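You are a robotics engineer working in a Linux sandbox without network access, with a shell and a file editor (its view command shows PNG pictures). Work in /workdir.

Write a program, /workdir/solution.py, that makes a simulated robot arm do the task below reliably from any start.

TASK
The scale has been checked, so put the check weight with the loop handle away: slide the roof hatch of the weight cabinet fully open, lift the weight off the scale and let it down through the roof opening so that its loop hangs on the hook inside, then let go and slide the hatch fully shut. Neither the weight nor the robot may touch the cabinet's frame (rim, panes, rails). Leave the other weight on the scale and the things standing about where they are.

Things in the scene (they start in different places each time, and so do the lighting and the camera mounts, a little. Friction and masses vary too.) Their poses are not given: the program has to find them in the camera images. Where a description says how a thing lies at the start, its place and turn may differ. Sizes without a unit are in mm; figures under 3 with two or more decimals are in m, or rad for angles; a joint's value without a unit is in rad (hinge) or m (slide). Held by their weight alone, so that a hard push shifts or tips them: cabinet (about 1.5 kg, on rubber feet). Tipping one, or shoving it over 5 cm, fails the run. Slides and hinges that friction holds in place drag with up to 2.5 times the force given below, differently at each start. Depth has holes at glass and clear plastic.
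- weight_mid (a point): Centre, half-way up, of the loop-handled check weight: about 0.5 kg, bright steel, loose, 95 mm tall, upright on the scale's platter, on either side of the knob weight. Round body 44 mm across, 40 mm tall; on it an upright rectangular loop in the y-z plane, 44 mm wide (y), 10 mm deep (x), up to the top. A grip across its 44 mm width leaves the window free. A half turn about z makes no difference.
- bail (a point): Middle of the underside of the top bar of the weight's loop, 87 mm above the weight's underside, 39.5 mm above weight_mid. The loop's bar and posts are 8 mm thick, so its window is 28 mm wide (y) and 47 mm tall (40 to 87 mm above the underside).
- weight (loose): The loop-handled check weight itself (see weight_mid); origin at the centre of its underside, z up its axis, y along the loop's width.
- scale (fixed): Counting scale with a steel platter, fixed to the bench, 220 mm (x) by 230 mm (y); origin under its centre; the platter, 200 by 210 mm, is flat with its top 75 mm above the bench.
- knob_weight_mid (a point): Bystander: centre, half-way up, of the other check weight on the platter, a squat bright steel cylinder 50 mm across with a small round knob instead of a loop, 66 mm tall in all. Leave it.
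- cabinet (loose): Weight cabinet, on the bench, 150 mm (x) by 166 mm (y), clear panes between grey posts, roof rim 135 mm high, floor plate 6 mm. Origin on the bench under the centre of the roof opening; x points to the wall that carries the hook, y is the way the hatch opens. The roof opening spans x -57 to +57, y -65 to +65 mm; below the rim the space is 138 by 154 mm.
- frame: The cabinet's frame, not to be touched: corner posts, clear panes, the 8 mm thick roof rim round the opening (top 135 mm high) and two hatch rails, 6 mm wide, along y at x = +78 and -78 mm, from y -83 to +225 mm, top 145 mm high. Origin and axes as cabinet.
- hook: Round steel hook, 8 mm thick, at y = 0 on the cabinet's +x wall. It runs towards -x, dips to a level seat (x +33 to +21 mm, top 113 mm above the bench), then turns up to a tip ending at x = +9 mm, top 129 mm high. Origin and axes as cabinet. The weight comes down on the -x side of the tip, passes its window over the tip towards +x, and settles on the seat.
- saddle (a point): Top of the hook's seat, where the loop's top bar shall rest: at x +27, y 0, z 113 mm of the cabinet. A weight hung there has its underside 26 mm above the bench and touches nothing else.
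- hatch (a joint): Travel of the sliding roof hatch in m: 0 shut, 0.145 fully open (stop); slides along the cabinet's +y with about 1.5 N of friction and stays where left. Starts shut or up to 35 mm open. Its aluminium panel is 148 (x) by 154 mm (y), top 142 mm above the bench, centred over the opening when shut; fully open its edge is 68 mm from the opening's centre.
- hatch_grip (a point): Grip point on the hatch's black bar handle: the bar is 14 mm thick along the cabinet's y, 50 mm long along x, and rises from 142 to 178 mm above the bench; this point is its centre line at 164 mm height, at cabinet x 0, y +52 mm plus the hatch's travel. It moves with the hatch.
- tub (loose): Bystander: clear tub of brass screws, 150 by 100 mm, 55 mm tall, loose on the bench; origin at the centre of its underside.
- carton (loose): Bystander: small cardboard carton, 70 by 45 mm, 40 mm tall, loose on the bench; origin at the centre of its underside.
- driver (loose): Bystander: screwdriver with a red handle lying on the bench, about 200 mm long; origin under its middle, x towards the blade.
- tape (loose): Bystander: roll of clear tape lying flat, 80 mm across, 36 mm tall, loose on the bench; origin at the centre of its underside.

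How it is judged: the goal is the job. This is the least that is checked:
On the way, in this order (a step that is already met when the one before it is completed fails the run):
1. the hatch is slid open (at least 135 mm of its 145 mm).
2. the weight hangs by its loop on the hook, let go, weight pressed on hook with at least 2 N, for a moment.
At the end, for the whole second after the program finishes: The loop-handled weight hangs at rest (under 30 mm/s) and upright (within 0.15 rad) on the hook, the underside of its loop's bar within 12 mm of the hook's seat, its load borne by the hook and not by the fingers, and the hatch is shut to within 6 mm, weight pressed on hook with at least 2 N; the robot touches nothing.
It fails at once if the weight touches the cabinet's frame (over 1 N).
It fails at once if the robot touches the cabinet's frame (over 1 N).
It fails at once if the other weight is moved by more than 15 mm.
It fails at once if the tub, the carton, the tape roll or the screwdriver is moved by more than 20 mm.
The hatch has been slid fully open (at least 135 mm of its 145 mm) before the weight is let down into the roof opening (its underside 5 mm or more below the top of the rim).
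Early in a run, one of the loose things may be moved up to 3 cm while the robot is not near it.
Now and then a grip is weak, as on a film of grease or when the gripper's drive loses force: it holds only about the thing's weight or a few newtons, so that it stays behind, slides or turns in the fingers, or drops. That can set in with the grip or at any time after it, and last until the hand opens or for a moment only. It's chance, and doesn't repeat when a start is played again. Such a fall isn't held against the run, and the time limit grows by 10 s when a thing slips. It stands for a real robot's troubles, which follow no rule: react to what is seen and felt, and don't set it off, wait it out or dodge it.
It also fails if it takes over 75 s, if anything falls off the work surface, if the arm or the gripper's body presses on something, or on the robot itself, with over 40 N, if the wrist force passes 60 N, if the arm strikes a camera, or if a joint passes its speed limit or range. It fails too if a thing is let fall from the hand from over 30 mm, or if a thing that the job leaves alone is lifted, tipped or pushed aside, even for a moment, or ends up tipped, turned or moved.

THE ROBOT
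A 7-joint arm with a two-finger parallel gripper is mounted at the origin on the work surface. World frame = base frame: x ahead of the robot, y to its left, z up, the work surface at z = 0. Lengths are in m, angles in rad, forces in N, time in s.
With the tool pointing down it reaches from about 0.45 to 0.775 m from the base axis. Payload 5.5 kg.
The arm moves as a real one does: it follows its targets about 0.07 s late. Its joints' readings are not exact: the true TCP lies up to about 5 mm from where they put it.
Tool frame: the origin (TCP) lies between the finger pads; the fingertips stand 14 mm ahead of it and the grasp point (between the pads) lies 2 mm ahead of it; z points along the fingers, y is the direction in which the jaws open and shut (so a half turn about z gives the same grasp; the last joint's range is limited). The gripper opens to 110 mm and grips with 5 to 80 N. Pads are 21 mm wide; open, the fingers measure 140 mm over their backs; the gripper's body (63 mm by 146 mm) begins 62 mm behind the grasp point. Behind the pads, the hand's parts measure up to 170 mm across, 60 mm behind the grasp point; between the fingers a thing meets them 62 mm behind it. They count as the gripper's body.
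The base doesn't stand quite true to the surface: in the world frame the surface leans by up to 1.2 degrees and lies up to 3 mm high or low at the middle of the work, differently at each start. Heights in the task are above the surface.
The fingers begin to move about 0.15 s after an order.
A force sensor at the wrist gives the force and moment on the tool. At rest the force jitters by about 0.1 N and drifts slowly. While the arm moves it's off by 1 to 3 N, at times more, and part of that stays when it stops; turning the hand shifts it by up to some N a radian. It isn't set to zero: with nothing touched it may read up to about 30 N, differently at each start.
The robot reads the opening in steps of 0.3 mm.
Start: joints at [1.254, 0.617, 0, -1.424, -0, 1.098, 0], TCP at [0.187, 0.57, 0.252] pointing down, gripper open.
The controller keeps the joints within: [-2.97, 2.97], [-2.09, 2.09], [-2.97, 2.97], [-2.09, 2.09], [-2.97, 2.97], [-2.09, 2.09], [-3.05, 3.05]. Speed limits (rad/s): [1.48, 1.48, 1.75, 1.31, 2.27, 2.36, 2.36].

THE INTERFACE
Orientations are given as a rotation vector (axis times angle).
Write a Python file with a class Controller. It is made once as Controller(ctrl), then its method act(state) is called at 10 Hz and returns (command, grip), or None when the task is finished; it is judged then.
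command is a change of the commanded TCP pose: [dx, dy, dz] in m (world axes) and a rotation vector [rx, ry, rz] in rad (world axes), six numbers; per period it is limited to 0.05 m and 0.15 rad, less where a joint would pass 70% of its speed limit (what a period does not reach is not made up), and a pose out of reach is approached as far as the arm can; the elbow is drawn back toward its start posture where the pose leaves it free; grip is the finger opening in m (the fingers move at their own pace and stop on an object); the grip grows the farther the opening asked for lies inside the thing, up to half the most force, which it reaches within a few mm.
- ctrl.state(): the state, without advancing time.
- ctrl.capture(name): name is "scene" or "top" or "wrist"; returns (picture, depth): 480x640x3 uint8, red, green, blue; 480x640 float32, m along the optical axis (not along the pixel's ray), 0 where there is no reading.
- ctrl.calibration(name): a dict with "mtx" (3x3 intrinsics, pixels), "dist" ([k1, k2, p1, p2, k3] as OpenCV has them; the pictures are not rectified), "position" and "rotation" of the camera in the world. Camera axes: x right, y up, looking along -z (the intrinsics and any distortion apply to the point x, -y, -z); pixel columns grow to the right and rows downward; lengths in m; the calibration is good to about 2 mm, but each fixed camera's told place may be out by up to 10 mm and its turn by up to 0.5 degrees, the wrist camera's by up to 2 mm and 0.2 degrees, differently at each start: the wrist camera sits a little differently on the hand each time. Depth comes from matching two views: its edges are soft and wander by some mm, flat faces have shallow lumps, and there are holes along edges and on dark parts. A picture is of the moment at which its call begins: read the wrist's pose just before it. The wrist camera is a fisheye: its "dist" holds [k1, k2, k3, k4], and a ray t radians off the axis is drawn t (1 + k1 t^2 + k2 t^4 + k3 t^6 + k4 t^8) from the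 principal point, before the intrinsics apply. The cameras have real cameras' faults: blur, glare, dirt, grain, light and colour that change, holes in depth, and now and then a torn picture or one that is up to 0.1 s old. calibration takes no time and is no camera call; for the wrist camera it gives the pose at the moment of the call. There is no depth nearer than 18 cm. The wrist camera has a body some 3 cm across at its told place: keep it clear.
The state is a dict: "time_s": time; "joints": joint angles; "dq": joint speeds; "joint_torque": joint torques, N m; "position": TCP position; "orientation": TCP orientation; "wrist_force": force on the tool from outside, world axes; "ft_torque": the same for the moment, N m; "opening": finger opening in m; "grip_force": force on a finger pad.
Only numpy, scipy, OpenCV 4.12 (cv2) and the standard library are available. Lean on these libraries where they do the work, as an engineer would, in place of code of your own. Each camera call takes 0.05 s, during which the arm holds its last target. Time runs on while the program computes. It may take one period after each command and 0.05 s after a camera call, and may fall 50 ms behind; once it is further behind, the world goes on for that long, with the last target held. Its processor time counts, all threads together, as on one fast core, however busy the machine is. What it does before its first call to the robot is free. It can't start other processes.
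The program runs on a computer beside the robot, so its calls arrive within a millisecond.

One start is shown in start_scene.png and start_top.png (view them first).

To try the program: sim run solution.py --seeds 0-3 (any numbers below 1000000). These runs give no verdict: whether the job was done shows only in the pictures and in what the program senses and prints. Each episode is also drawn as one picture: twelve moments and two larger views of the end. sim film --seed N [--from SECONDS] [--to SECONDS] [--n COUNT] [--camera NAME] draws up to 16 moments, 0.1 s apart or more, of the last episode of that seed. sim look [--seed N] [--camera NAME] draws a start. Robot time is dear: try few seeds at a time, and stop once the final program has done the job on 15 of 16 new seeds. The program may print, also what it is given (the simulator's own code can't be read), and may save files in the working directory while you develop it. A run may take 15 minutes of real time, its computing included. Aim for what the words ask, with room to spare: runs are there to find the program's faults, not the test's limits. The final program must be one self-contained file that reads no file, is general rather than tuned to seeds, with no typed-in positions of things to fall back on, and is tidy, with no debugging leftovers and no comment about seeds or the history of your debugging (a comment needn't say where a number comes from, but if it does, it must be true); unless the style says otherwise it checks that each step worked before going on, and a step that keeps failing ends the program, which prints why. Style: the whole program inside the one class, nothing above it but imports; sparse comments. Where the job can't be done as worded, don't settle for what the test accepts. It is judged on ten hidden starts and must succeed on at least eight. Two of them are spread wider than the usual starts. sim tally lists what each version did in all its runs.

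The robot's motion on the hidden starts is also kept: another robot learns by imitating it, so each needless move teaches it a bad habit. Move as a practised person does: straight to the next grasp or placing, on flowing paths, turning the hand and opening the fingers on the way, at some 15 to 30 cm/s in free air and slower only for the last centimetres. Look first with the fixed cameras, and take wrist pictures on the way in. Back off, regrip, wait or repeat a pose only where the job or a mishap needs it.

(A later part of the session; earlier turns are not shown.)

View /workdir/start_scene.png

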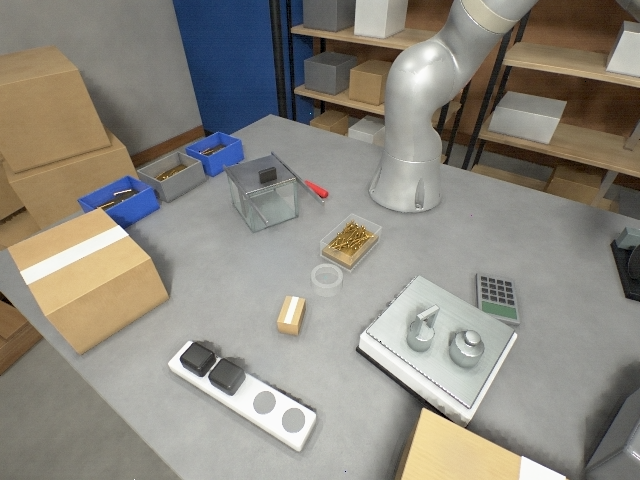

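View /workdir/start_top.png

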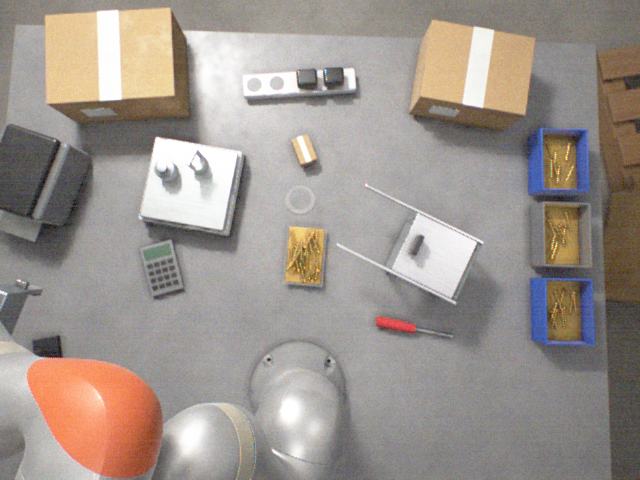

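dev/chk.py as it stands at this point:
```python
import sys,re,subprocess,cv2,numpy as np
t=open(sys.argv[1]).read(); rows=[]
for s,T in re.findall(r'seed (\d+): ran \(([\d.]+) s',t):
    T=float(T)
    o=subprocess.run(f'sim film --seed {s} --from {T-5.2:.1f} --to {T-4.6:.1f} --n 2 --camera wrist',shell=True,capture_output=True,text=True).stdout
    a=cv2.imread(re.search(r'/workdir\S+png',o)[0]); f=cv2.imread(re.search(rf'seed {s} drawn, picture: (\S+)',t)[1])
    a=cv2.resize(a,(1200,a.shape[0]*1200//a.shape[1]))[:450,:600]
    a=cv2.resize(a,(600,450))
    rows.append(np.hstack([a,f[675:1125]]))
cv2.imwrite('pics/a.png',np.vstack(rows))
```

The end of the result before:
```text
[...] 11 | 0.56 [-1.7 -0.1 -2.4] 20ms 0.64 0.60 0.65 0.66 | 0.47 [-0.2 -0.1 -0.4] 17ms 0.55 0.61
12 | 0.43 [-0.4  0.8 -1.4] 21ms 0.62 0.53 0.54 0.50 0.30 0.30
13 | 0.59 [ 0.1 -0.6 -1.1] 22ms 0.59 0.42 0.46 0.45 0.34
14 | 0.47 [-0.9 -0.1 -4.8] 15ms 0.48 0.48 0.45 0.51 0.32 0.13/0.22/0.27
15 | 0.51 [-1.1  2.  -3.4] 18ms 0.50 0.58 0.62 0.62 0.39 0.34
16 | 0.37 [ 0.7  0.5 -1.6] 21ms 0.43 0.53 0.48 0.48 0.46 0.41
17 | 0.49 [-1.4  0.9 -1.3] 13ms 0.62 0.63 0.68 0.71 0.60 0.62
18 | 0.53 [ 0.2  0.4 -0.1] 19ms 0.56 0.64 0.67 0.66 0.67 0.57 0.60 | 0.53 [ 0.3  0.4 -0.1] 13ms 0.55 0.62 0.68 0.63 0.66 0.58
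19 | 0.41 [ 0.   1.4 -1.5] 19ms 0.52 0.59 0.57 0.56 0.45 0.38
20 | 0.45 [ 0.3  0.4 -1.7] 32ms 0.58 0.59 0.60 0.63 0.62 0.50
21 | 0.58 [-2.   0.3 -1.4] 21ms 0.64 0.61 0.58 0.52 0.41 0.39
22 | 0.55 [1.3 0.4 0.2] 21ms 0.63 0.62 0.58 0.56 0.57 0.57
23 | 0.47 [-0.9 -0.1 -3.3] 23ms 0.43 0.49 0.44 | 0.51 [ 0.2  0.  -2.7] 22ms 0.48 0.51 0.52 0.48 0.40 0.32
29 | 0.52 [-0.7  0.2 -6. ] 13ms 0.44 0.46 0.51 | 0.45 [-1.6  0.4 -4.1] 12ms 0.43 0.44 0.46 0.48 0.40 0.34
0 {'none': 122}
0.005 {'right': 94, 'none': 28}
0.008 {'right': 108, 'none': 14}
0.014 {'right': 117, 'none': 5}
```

```bash
cd /workdir && md5sum solution.py; sim run solution.py --seeds 32-35 | tee dev/f3 | grep -v drawn; python3 dev/chk.py dev/f3
```

View /workdir/pics/a.png

```text
5d0474784726cf9a7a61049f18fff833  solution.py
seed 32: ran (22.7 s)
  peaks (forces smoothed over 0.04 s; joint_speed as a share of its limit): {'wrist_N': 9.26, 'joint_speed': 0.41}
seed 33: ran (22.25 s)
  peaks (forces smoothed over 0.04 s; joint_speed as a share of its limit): {'wrist_N': 9.14, 'joint_speed': 0.4}
seed 34: ran (23.05 s)
  peaks (forces smoothed over 0.04 s; joint_speed as a share of its limit): {'wrist_N': 9.14, 'joint_speed': 0.54}
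seed 35: ran (24.55 s)
  peaks (forces smoothed over 0.04 s; joint_speed as a share of its limit): {'wrist_N': 8.32, 'joint_speed': 0.38}
4 run
```

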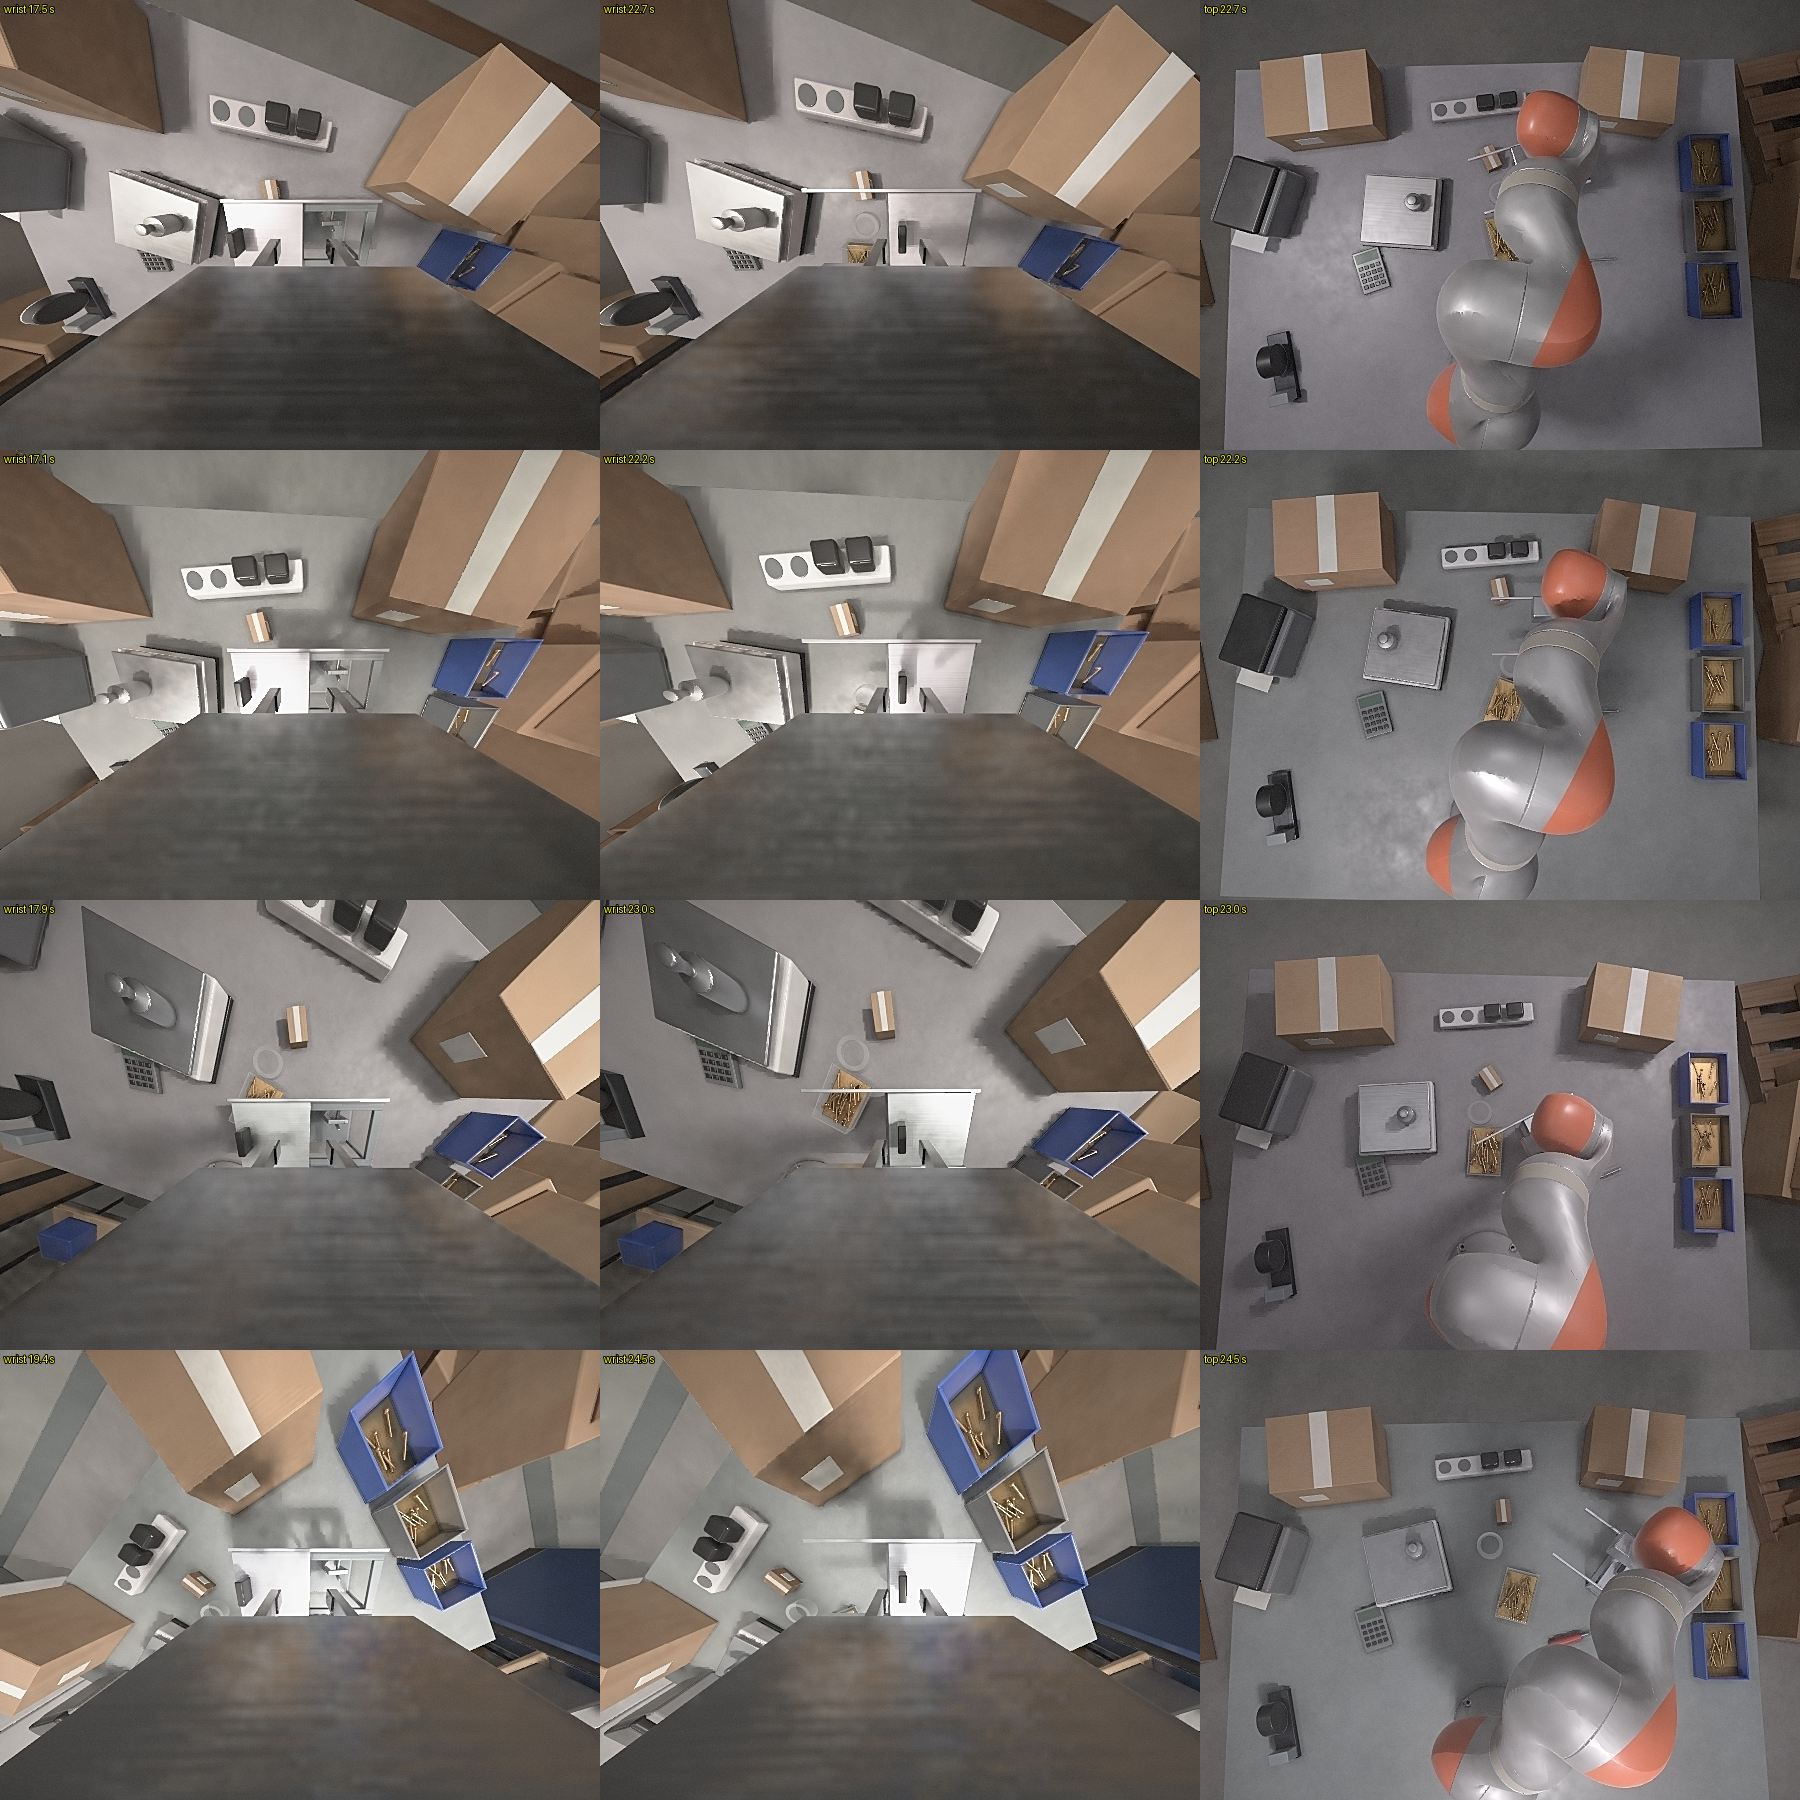

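```bash
cd /workdir && sim run solution.py --seeds 36-39 | tee dev/f4 | grep -v drawn; python3 dev/chk.py dev/f4
```

View /workdir/pics/a.png

```text
seed 36: ran (23.15 s)
  peaks (forces smoothed over 0.04 s; joint_speed as a share of its limit): {'wrist_N': 9.35, 'joint_speed': 0.44}
seed 37: ran (21.45 s)
  peaks (forces smoothed over 0.04 s; joint_speed as a share of its limit): {'wrist_N': 14.55, 'joint_speed': 0.53}
seed 38: ran (24.45 s)
  peaks (forces smoothed over 0.04 s; joint_speed as a share of its limit): {'wrist_N': 8.65, 'joint_speed': 0.51}
seed 39: ran (22.95 s)
  peaks (forces smoothed over 0.04 s; joint_speed as a share of its limit): {'wrist_N': 9.24, 'joint_speed': 0.54}
4 run
```

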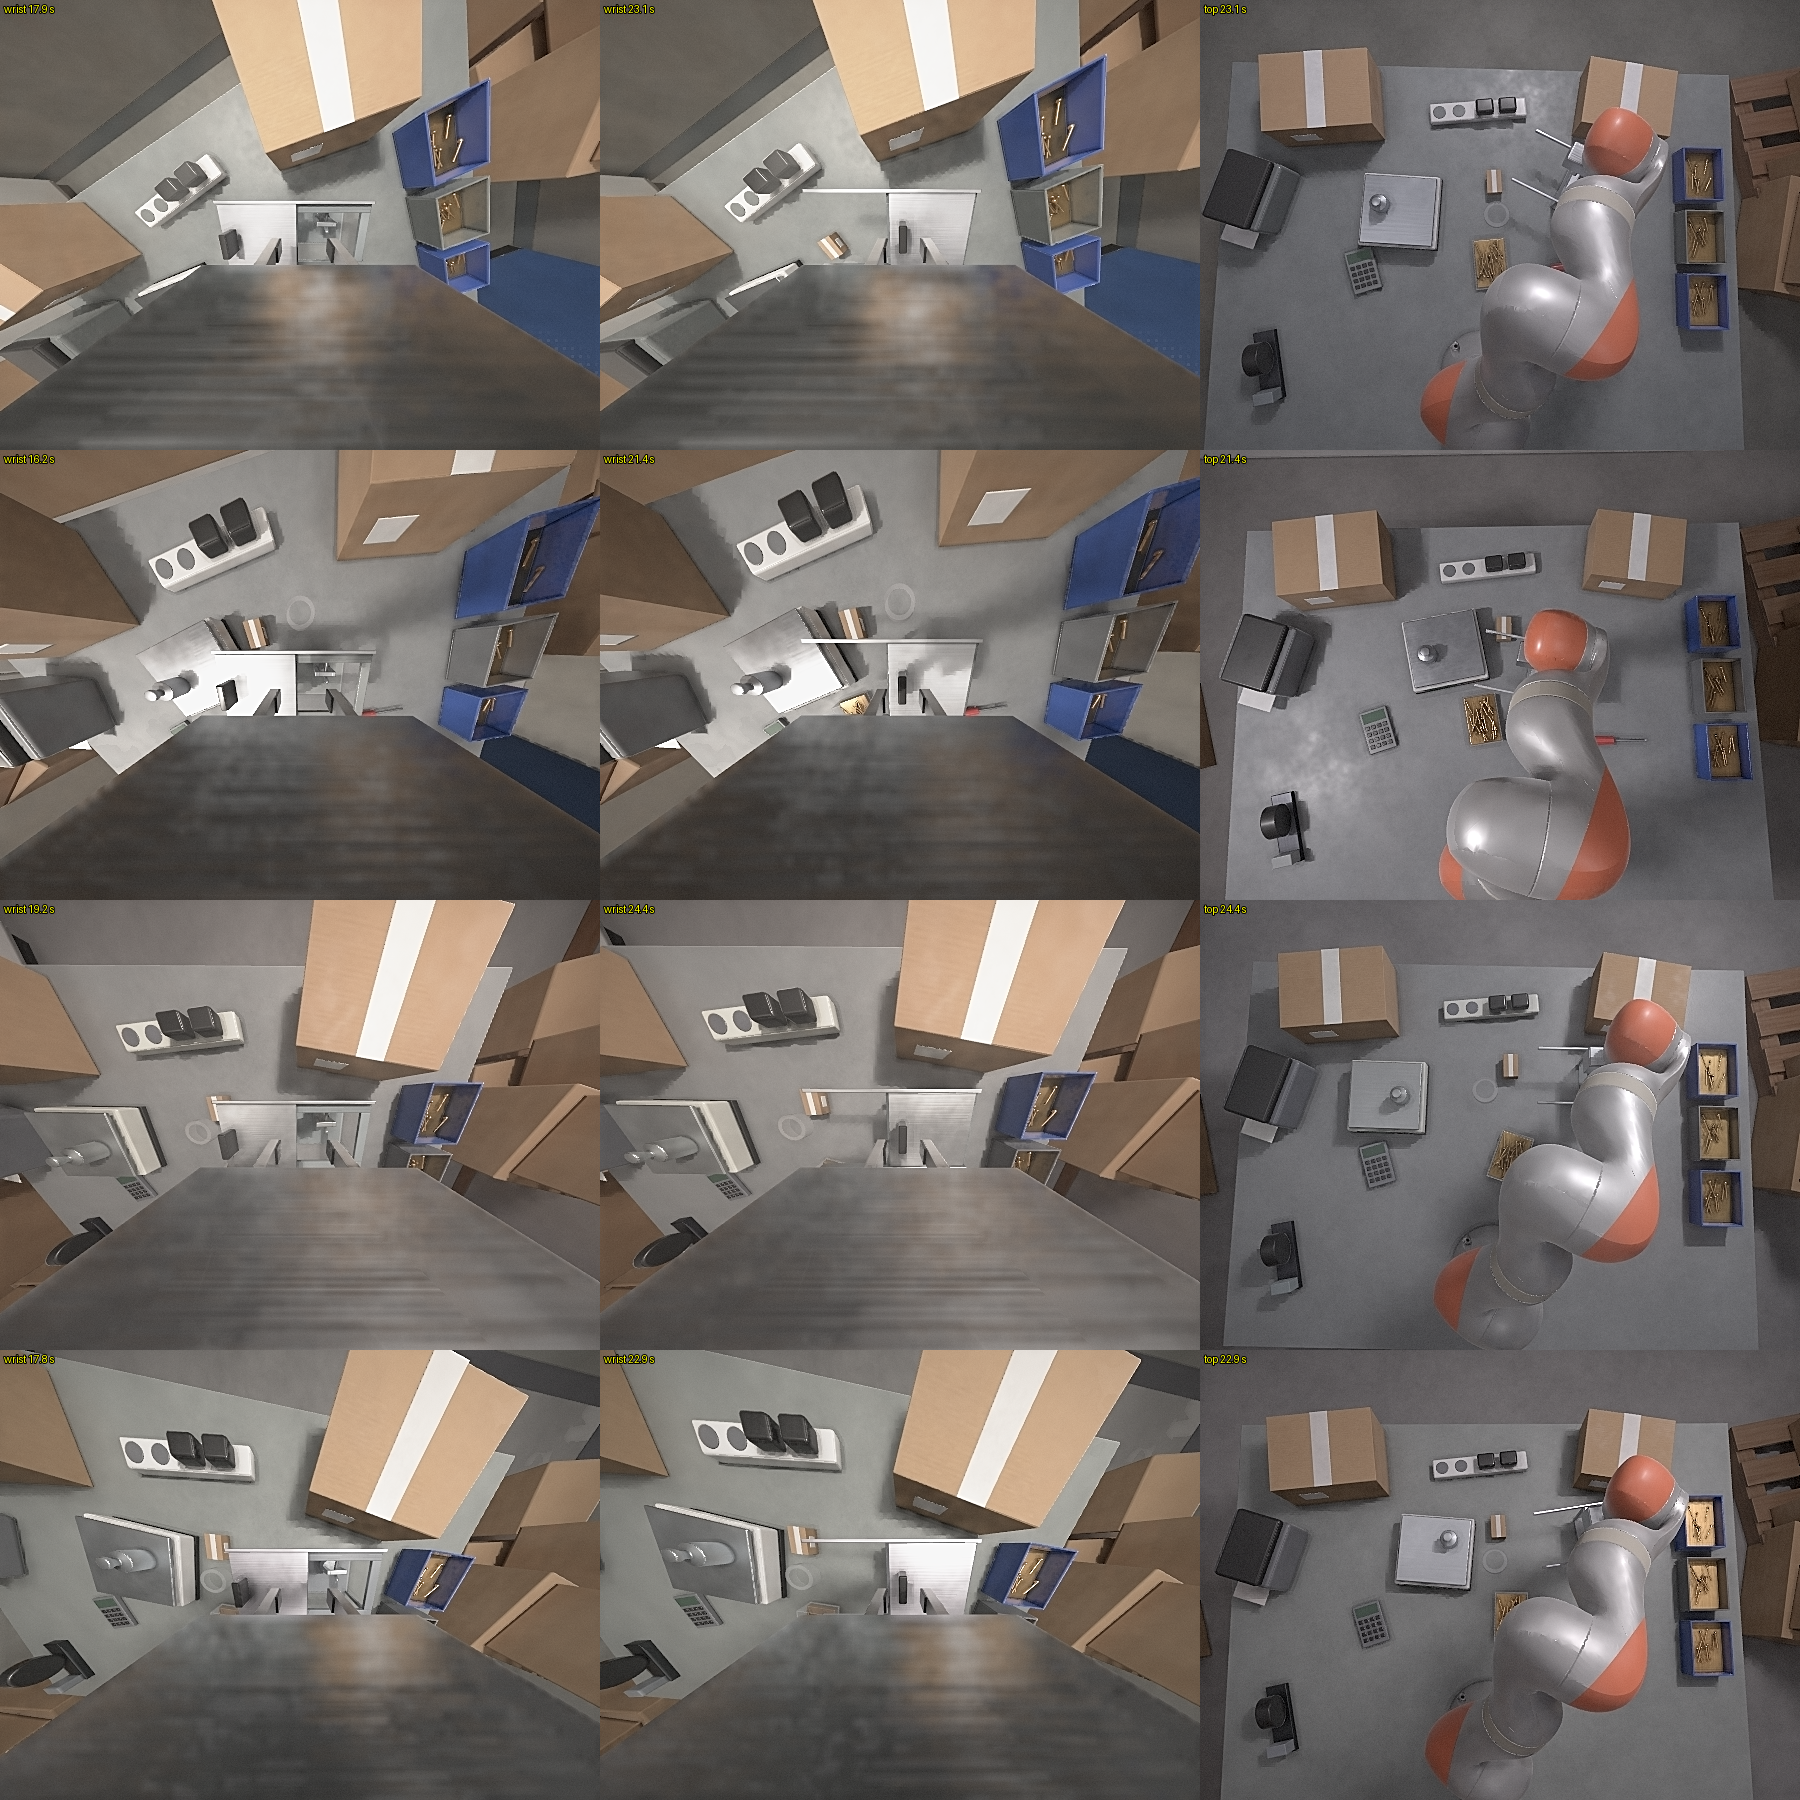

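```bash
cd /workdir && sim run solution.py --seeds 40-43 | tee dev/f5 | grep -v drawn; python3 dev/chk.py dev/f5
```

View /workdir/pics/a.png

```text
seed 40: ran (23.35 s)
  peaks (forces smoothed over 0.04 s; joint_speed as a share of its limit): {'wrist_N': 9.07, 'joint_speed': 0.36}
seed 41: ran (23.55 s)
  peaks (forces smoothed over 0.04 s; joint_speed as a share of its limit): {'wrist_N': 10.22, 'joint_speed': 0.54}
seed 42: ran (22.2 s)
  peaks (forces smoothed over 0.04 s; joint_speed as a share of its limit): {'wrist_N': 9.12, 'joint_speed': 0.45}
seed 43: ran (22.65 s)
  peaks (forces smoothed over 0.04 s; joint_speed as a share of its limit): {'wrist_N': 9.52, 'joint_speed': 0.46}
4 run
```

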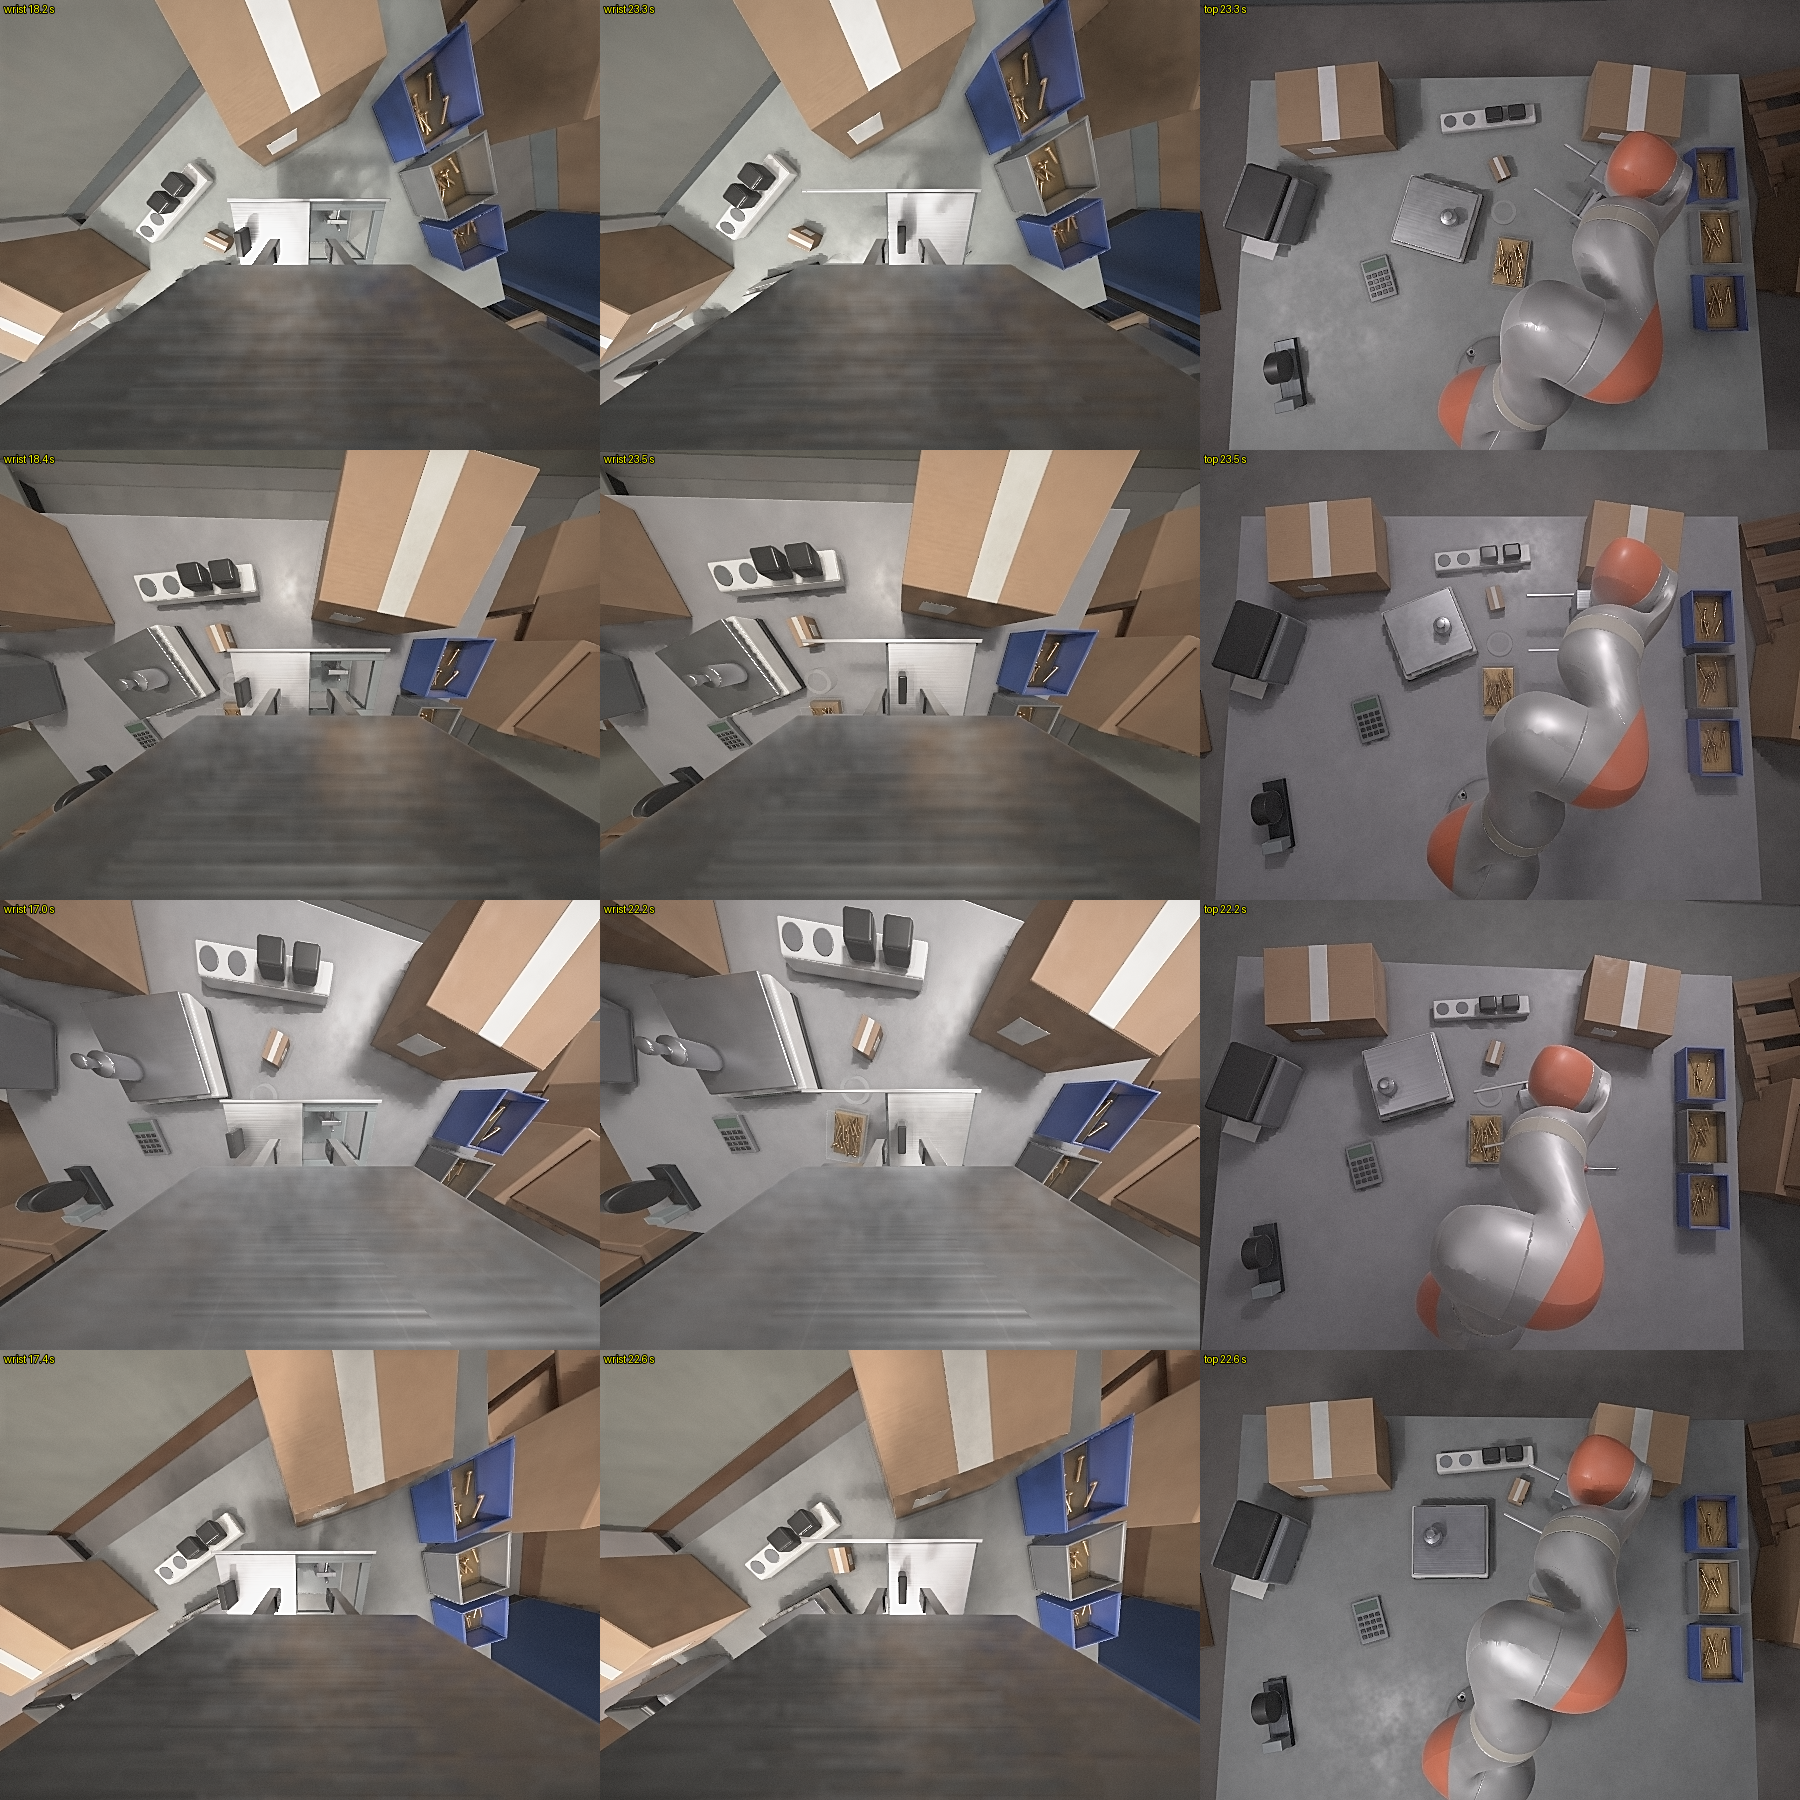

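```bash
cd /workdir && sim run solution.py --seeds 44-47 | tee dev/f6 | grep -v drawn; python3 dev/chk.py dev/f6; sim tally | tail -6; md5sum solution.py; grep -n '#' solution.py | grep -v -- '-----'; grep -n 'open(\|seed' solution.py
```

View /workdir/pics/a.png

```text
seed 44: ran (21.55 s)
  peaks (forces smoothed over 0.04 s; joint_speed as a share of its limit): {'wrist_N': 9.33, 'joint_speed': 0.42}
seed 45: ran (23.35 s)
  peaks (forces smoothed over 0.04 s; joint_speed as a share of its limit): {'wrist_N': 9.29, 'joint_speed': 0.53}
seed 46: ran (22.85 s)
  peaks (forces smoothed over 0.04 s; joint_speed as a share of its limit): {'wrist_N': 10.08, 'joint_speed': 0.5}
seed 47: ran (21.65 s)
  peaks (forces smoothed over 0.04 s; joint_speed as a share of its limit): {'wrist_N': 10.45, 'joint_speed': 0.53}
4 run
version 13, dev/run.py: 6 runs, on seeds 7,13,16-19; peak wrist force 59 N, highest fall 14 mm, largest shift of a thing to be left alone 0 mm
version 14, dev/run.py: 3 runs, on seeds 7,13,17; peak wrist force 19 N, highest fall 14 mm, largest shift of a thing to be left alone 0 mm
version 15, dev/run.py: 4 runs, on seeds 20-23; peak wrist force 10 N, highest fall 0 mm, largest shift of a thing to be left alone 0 mm
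version 16, solution.py: 8 runs, on seeds 24-31; peak wrist force 15 N, highest fall 0 mm, largest shift of a thing to be left alone 0 mm
version 17, dev/run.py: 1 runs, on seeds 29; peak wrist force 15 N, highest fall 0 mm, largest shift of a thing to be left alone 0 mm
version 18, solution.py as it stands: 16 runs, on seeds 32-47; peak wrist force 15 N, highest fall 0 mm, largest shift of a thing to be left alone 0 mm
5d0474784726cf9a7a61049f18fff833  solution.py
20:    SHAFT, SEAT = -0.025, 0.028  # the weight's x in the cabinet on the way down, and on the hook
50:        # The arm trails its target by 0.7 of a step; a larger gap is motion that the controller dropped.
142:        # The fingers only enclose the handle, and the hand gives way across the slide: a firm grip or a
143:        # lifting pad takes the light cabinet's weight off its feet, and it is dragged along.
171:        # Near the bench the loop is taken higher up, to keep the gripper's body above the rails.
184:            # The lean cannot change while the weight is held, so it must suit the hook as well.
452:        # Elbow and last joint, from the links' lengths, to stay within the joints' speeds.
487:                # Brake from a fast move; in a slow one, stay where the trailing arm has got to.
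599:        # The bar's parallel edges look alike, so a new pose must fit clearly better, a tilted one the more so.
636:        v.late = 0.12 * step * [1, 1, 1, 0]  # the colour picture's exposure ends after the pose is read
686:        hole = 0.0 if v.name == "wrist" else 0.4  # from afar the thin rails show as holes
908:            if travel < 0.008:  # the rim's outer edge would be mistaken for the shut hatch's
```

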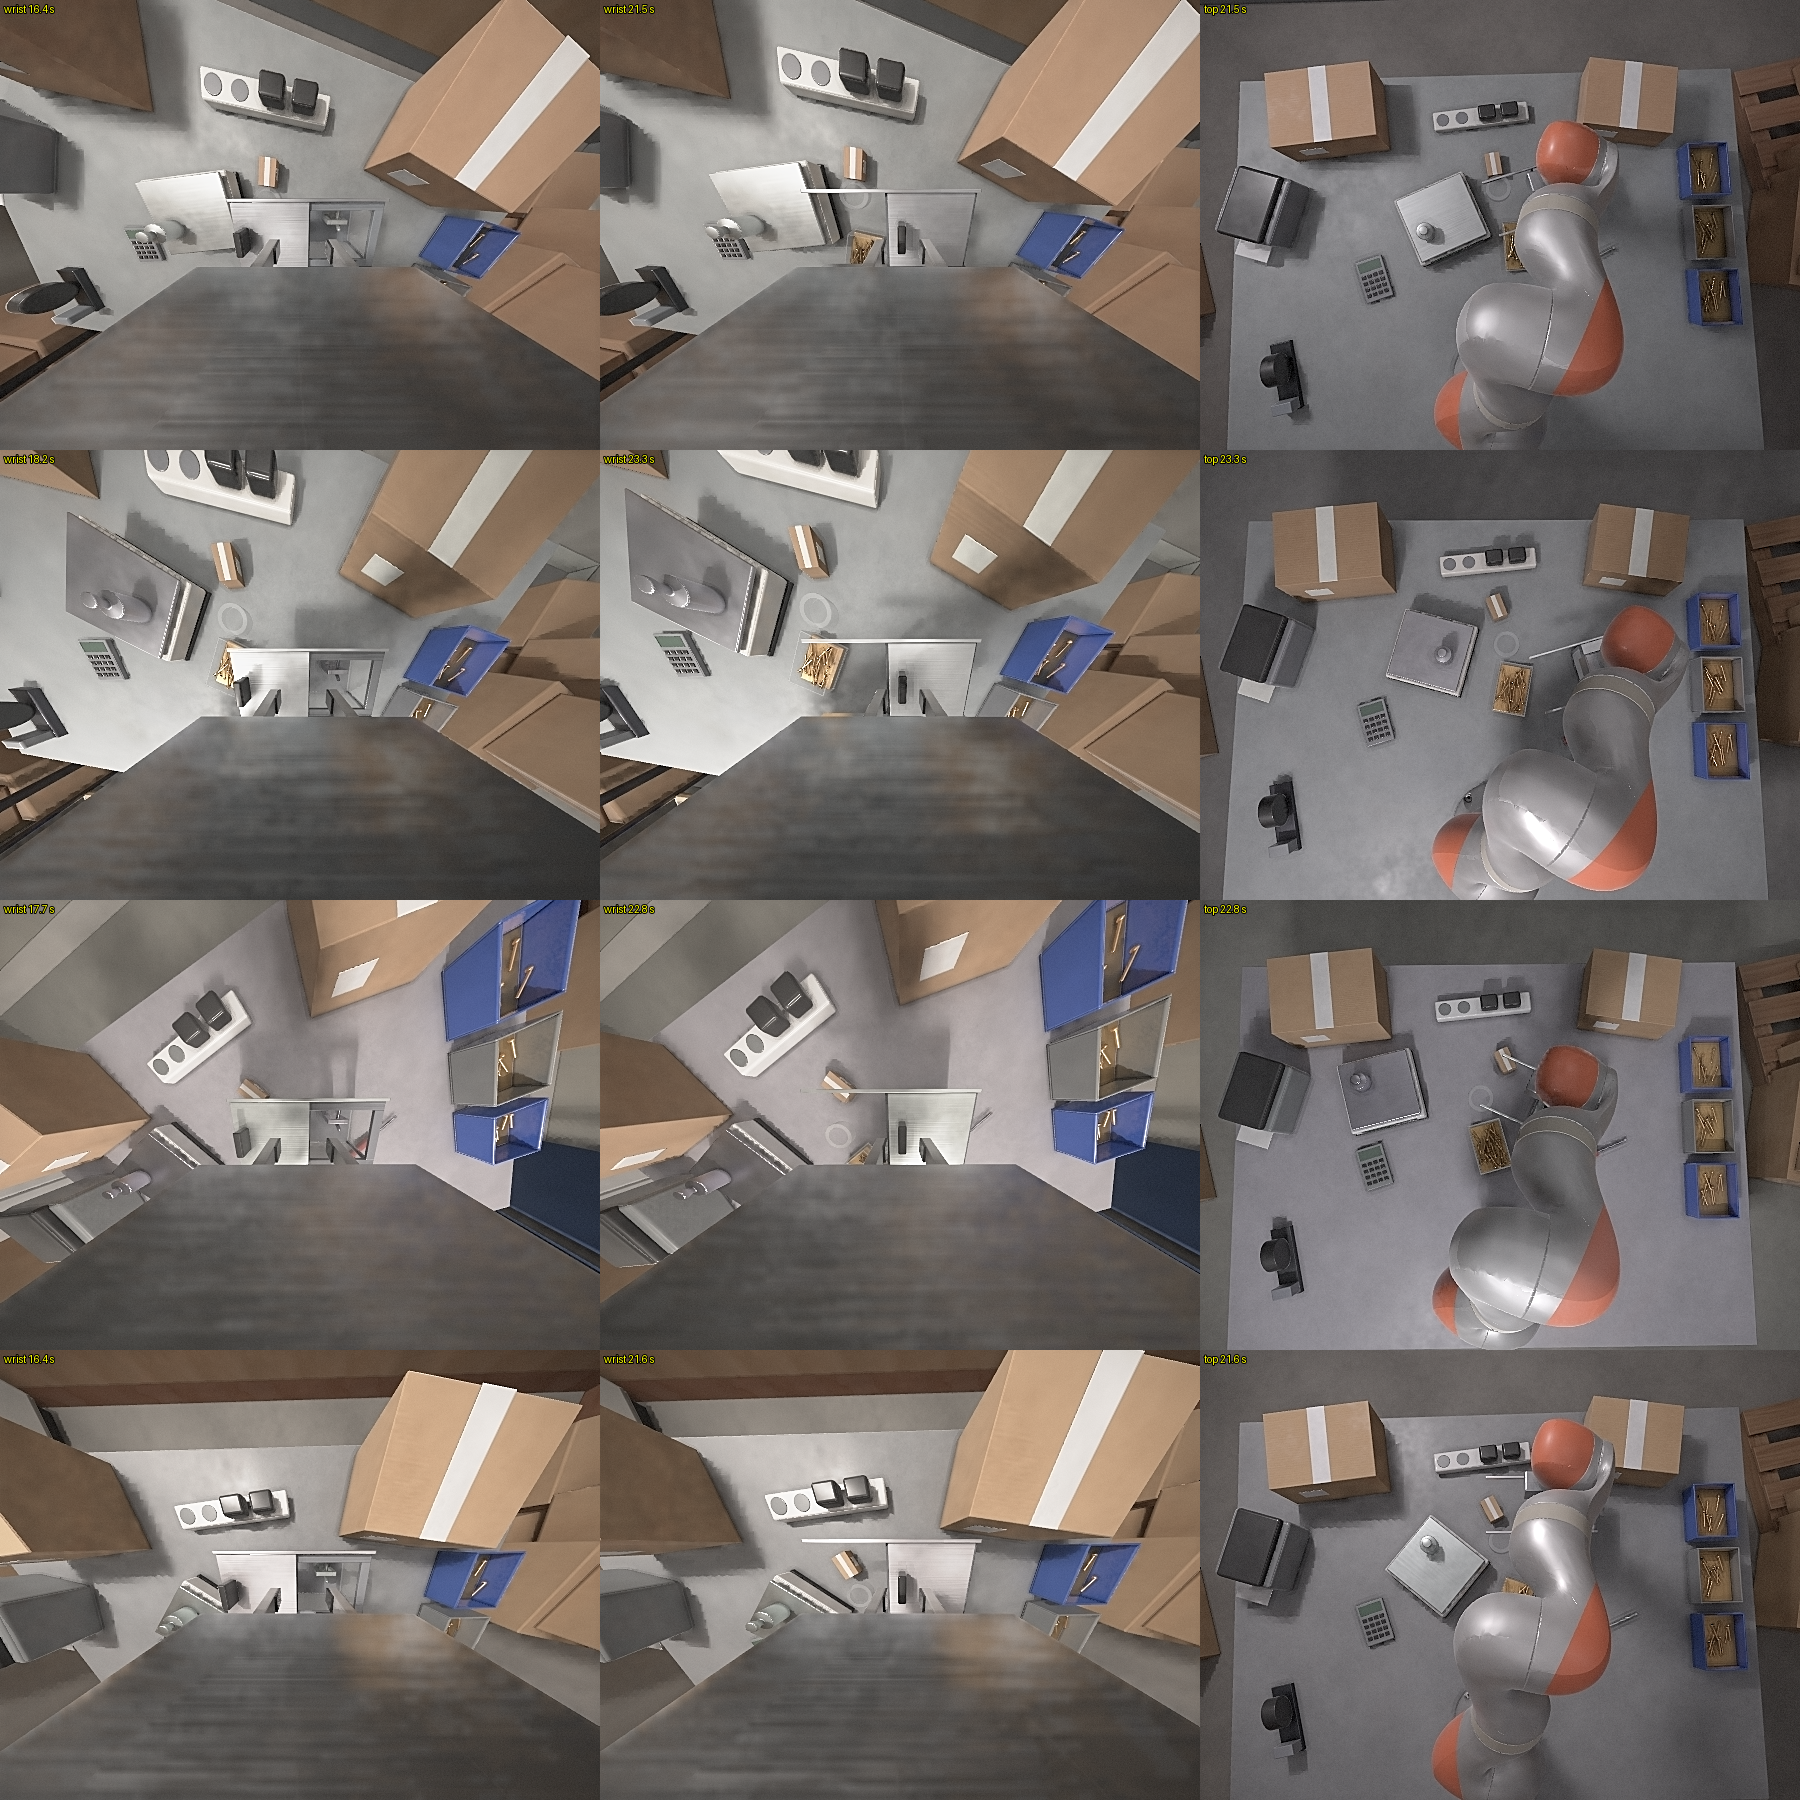

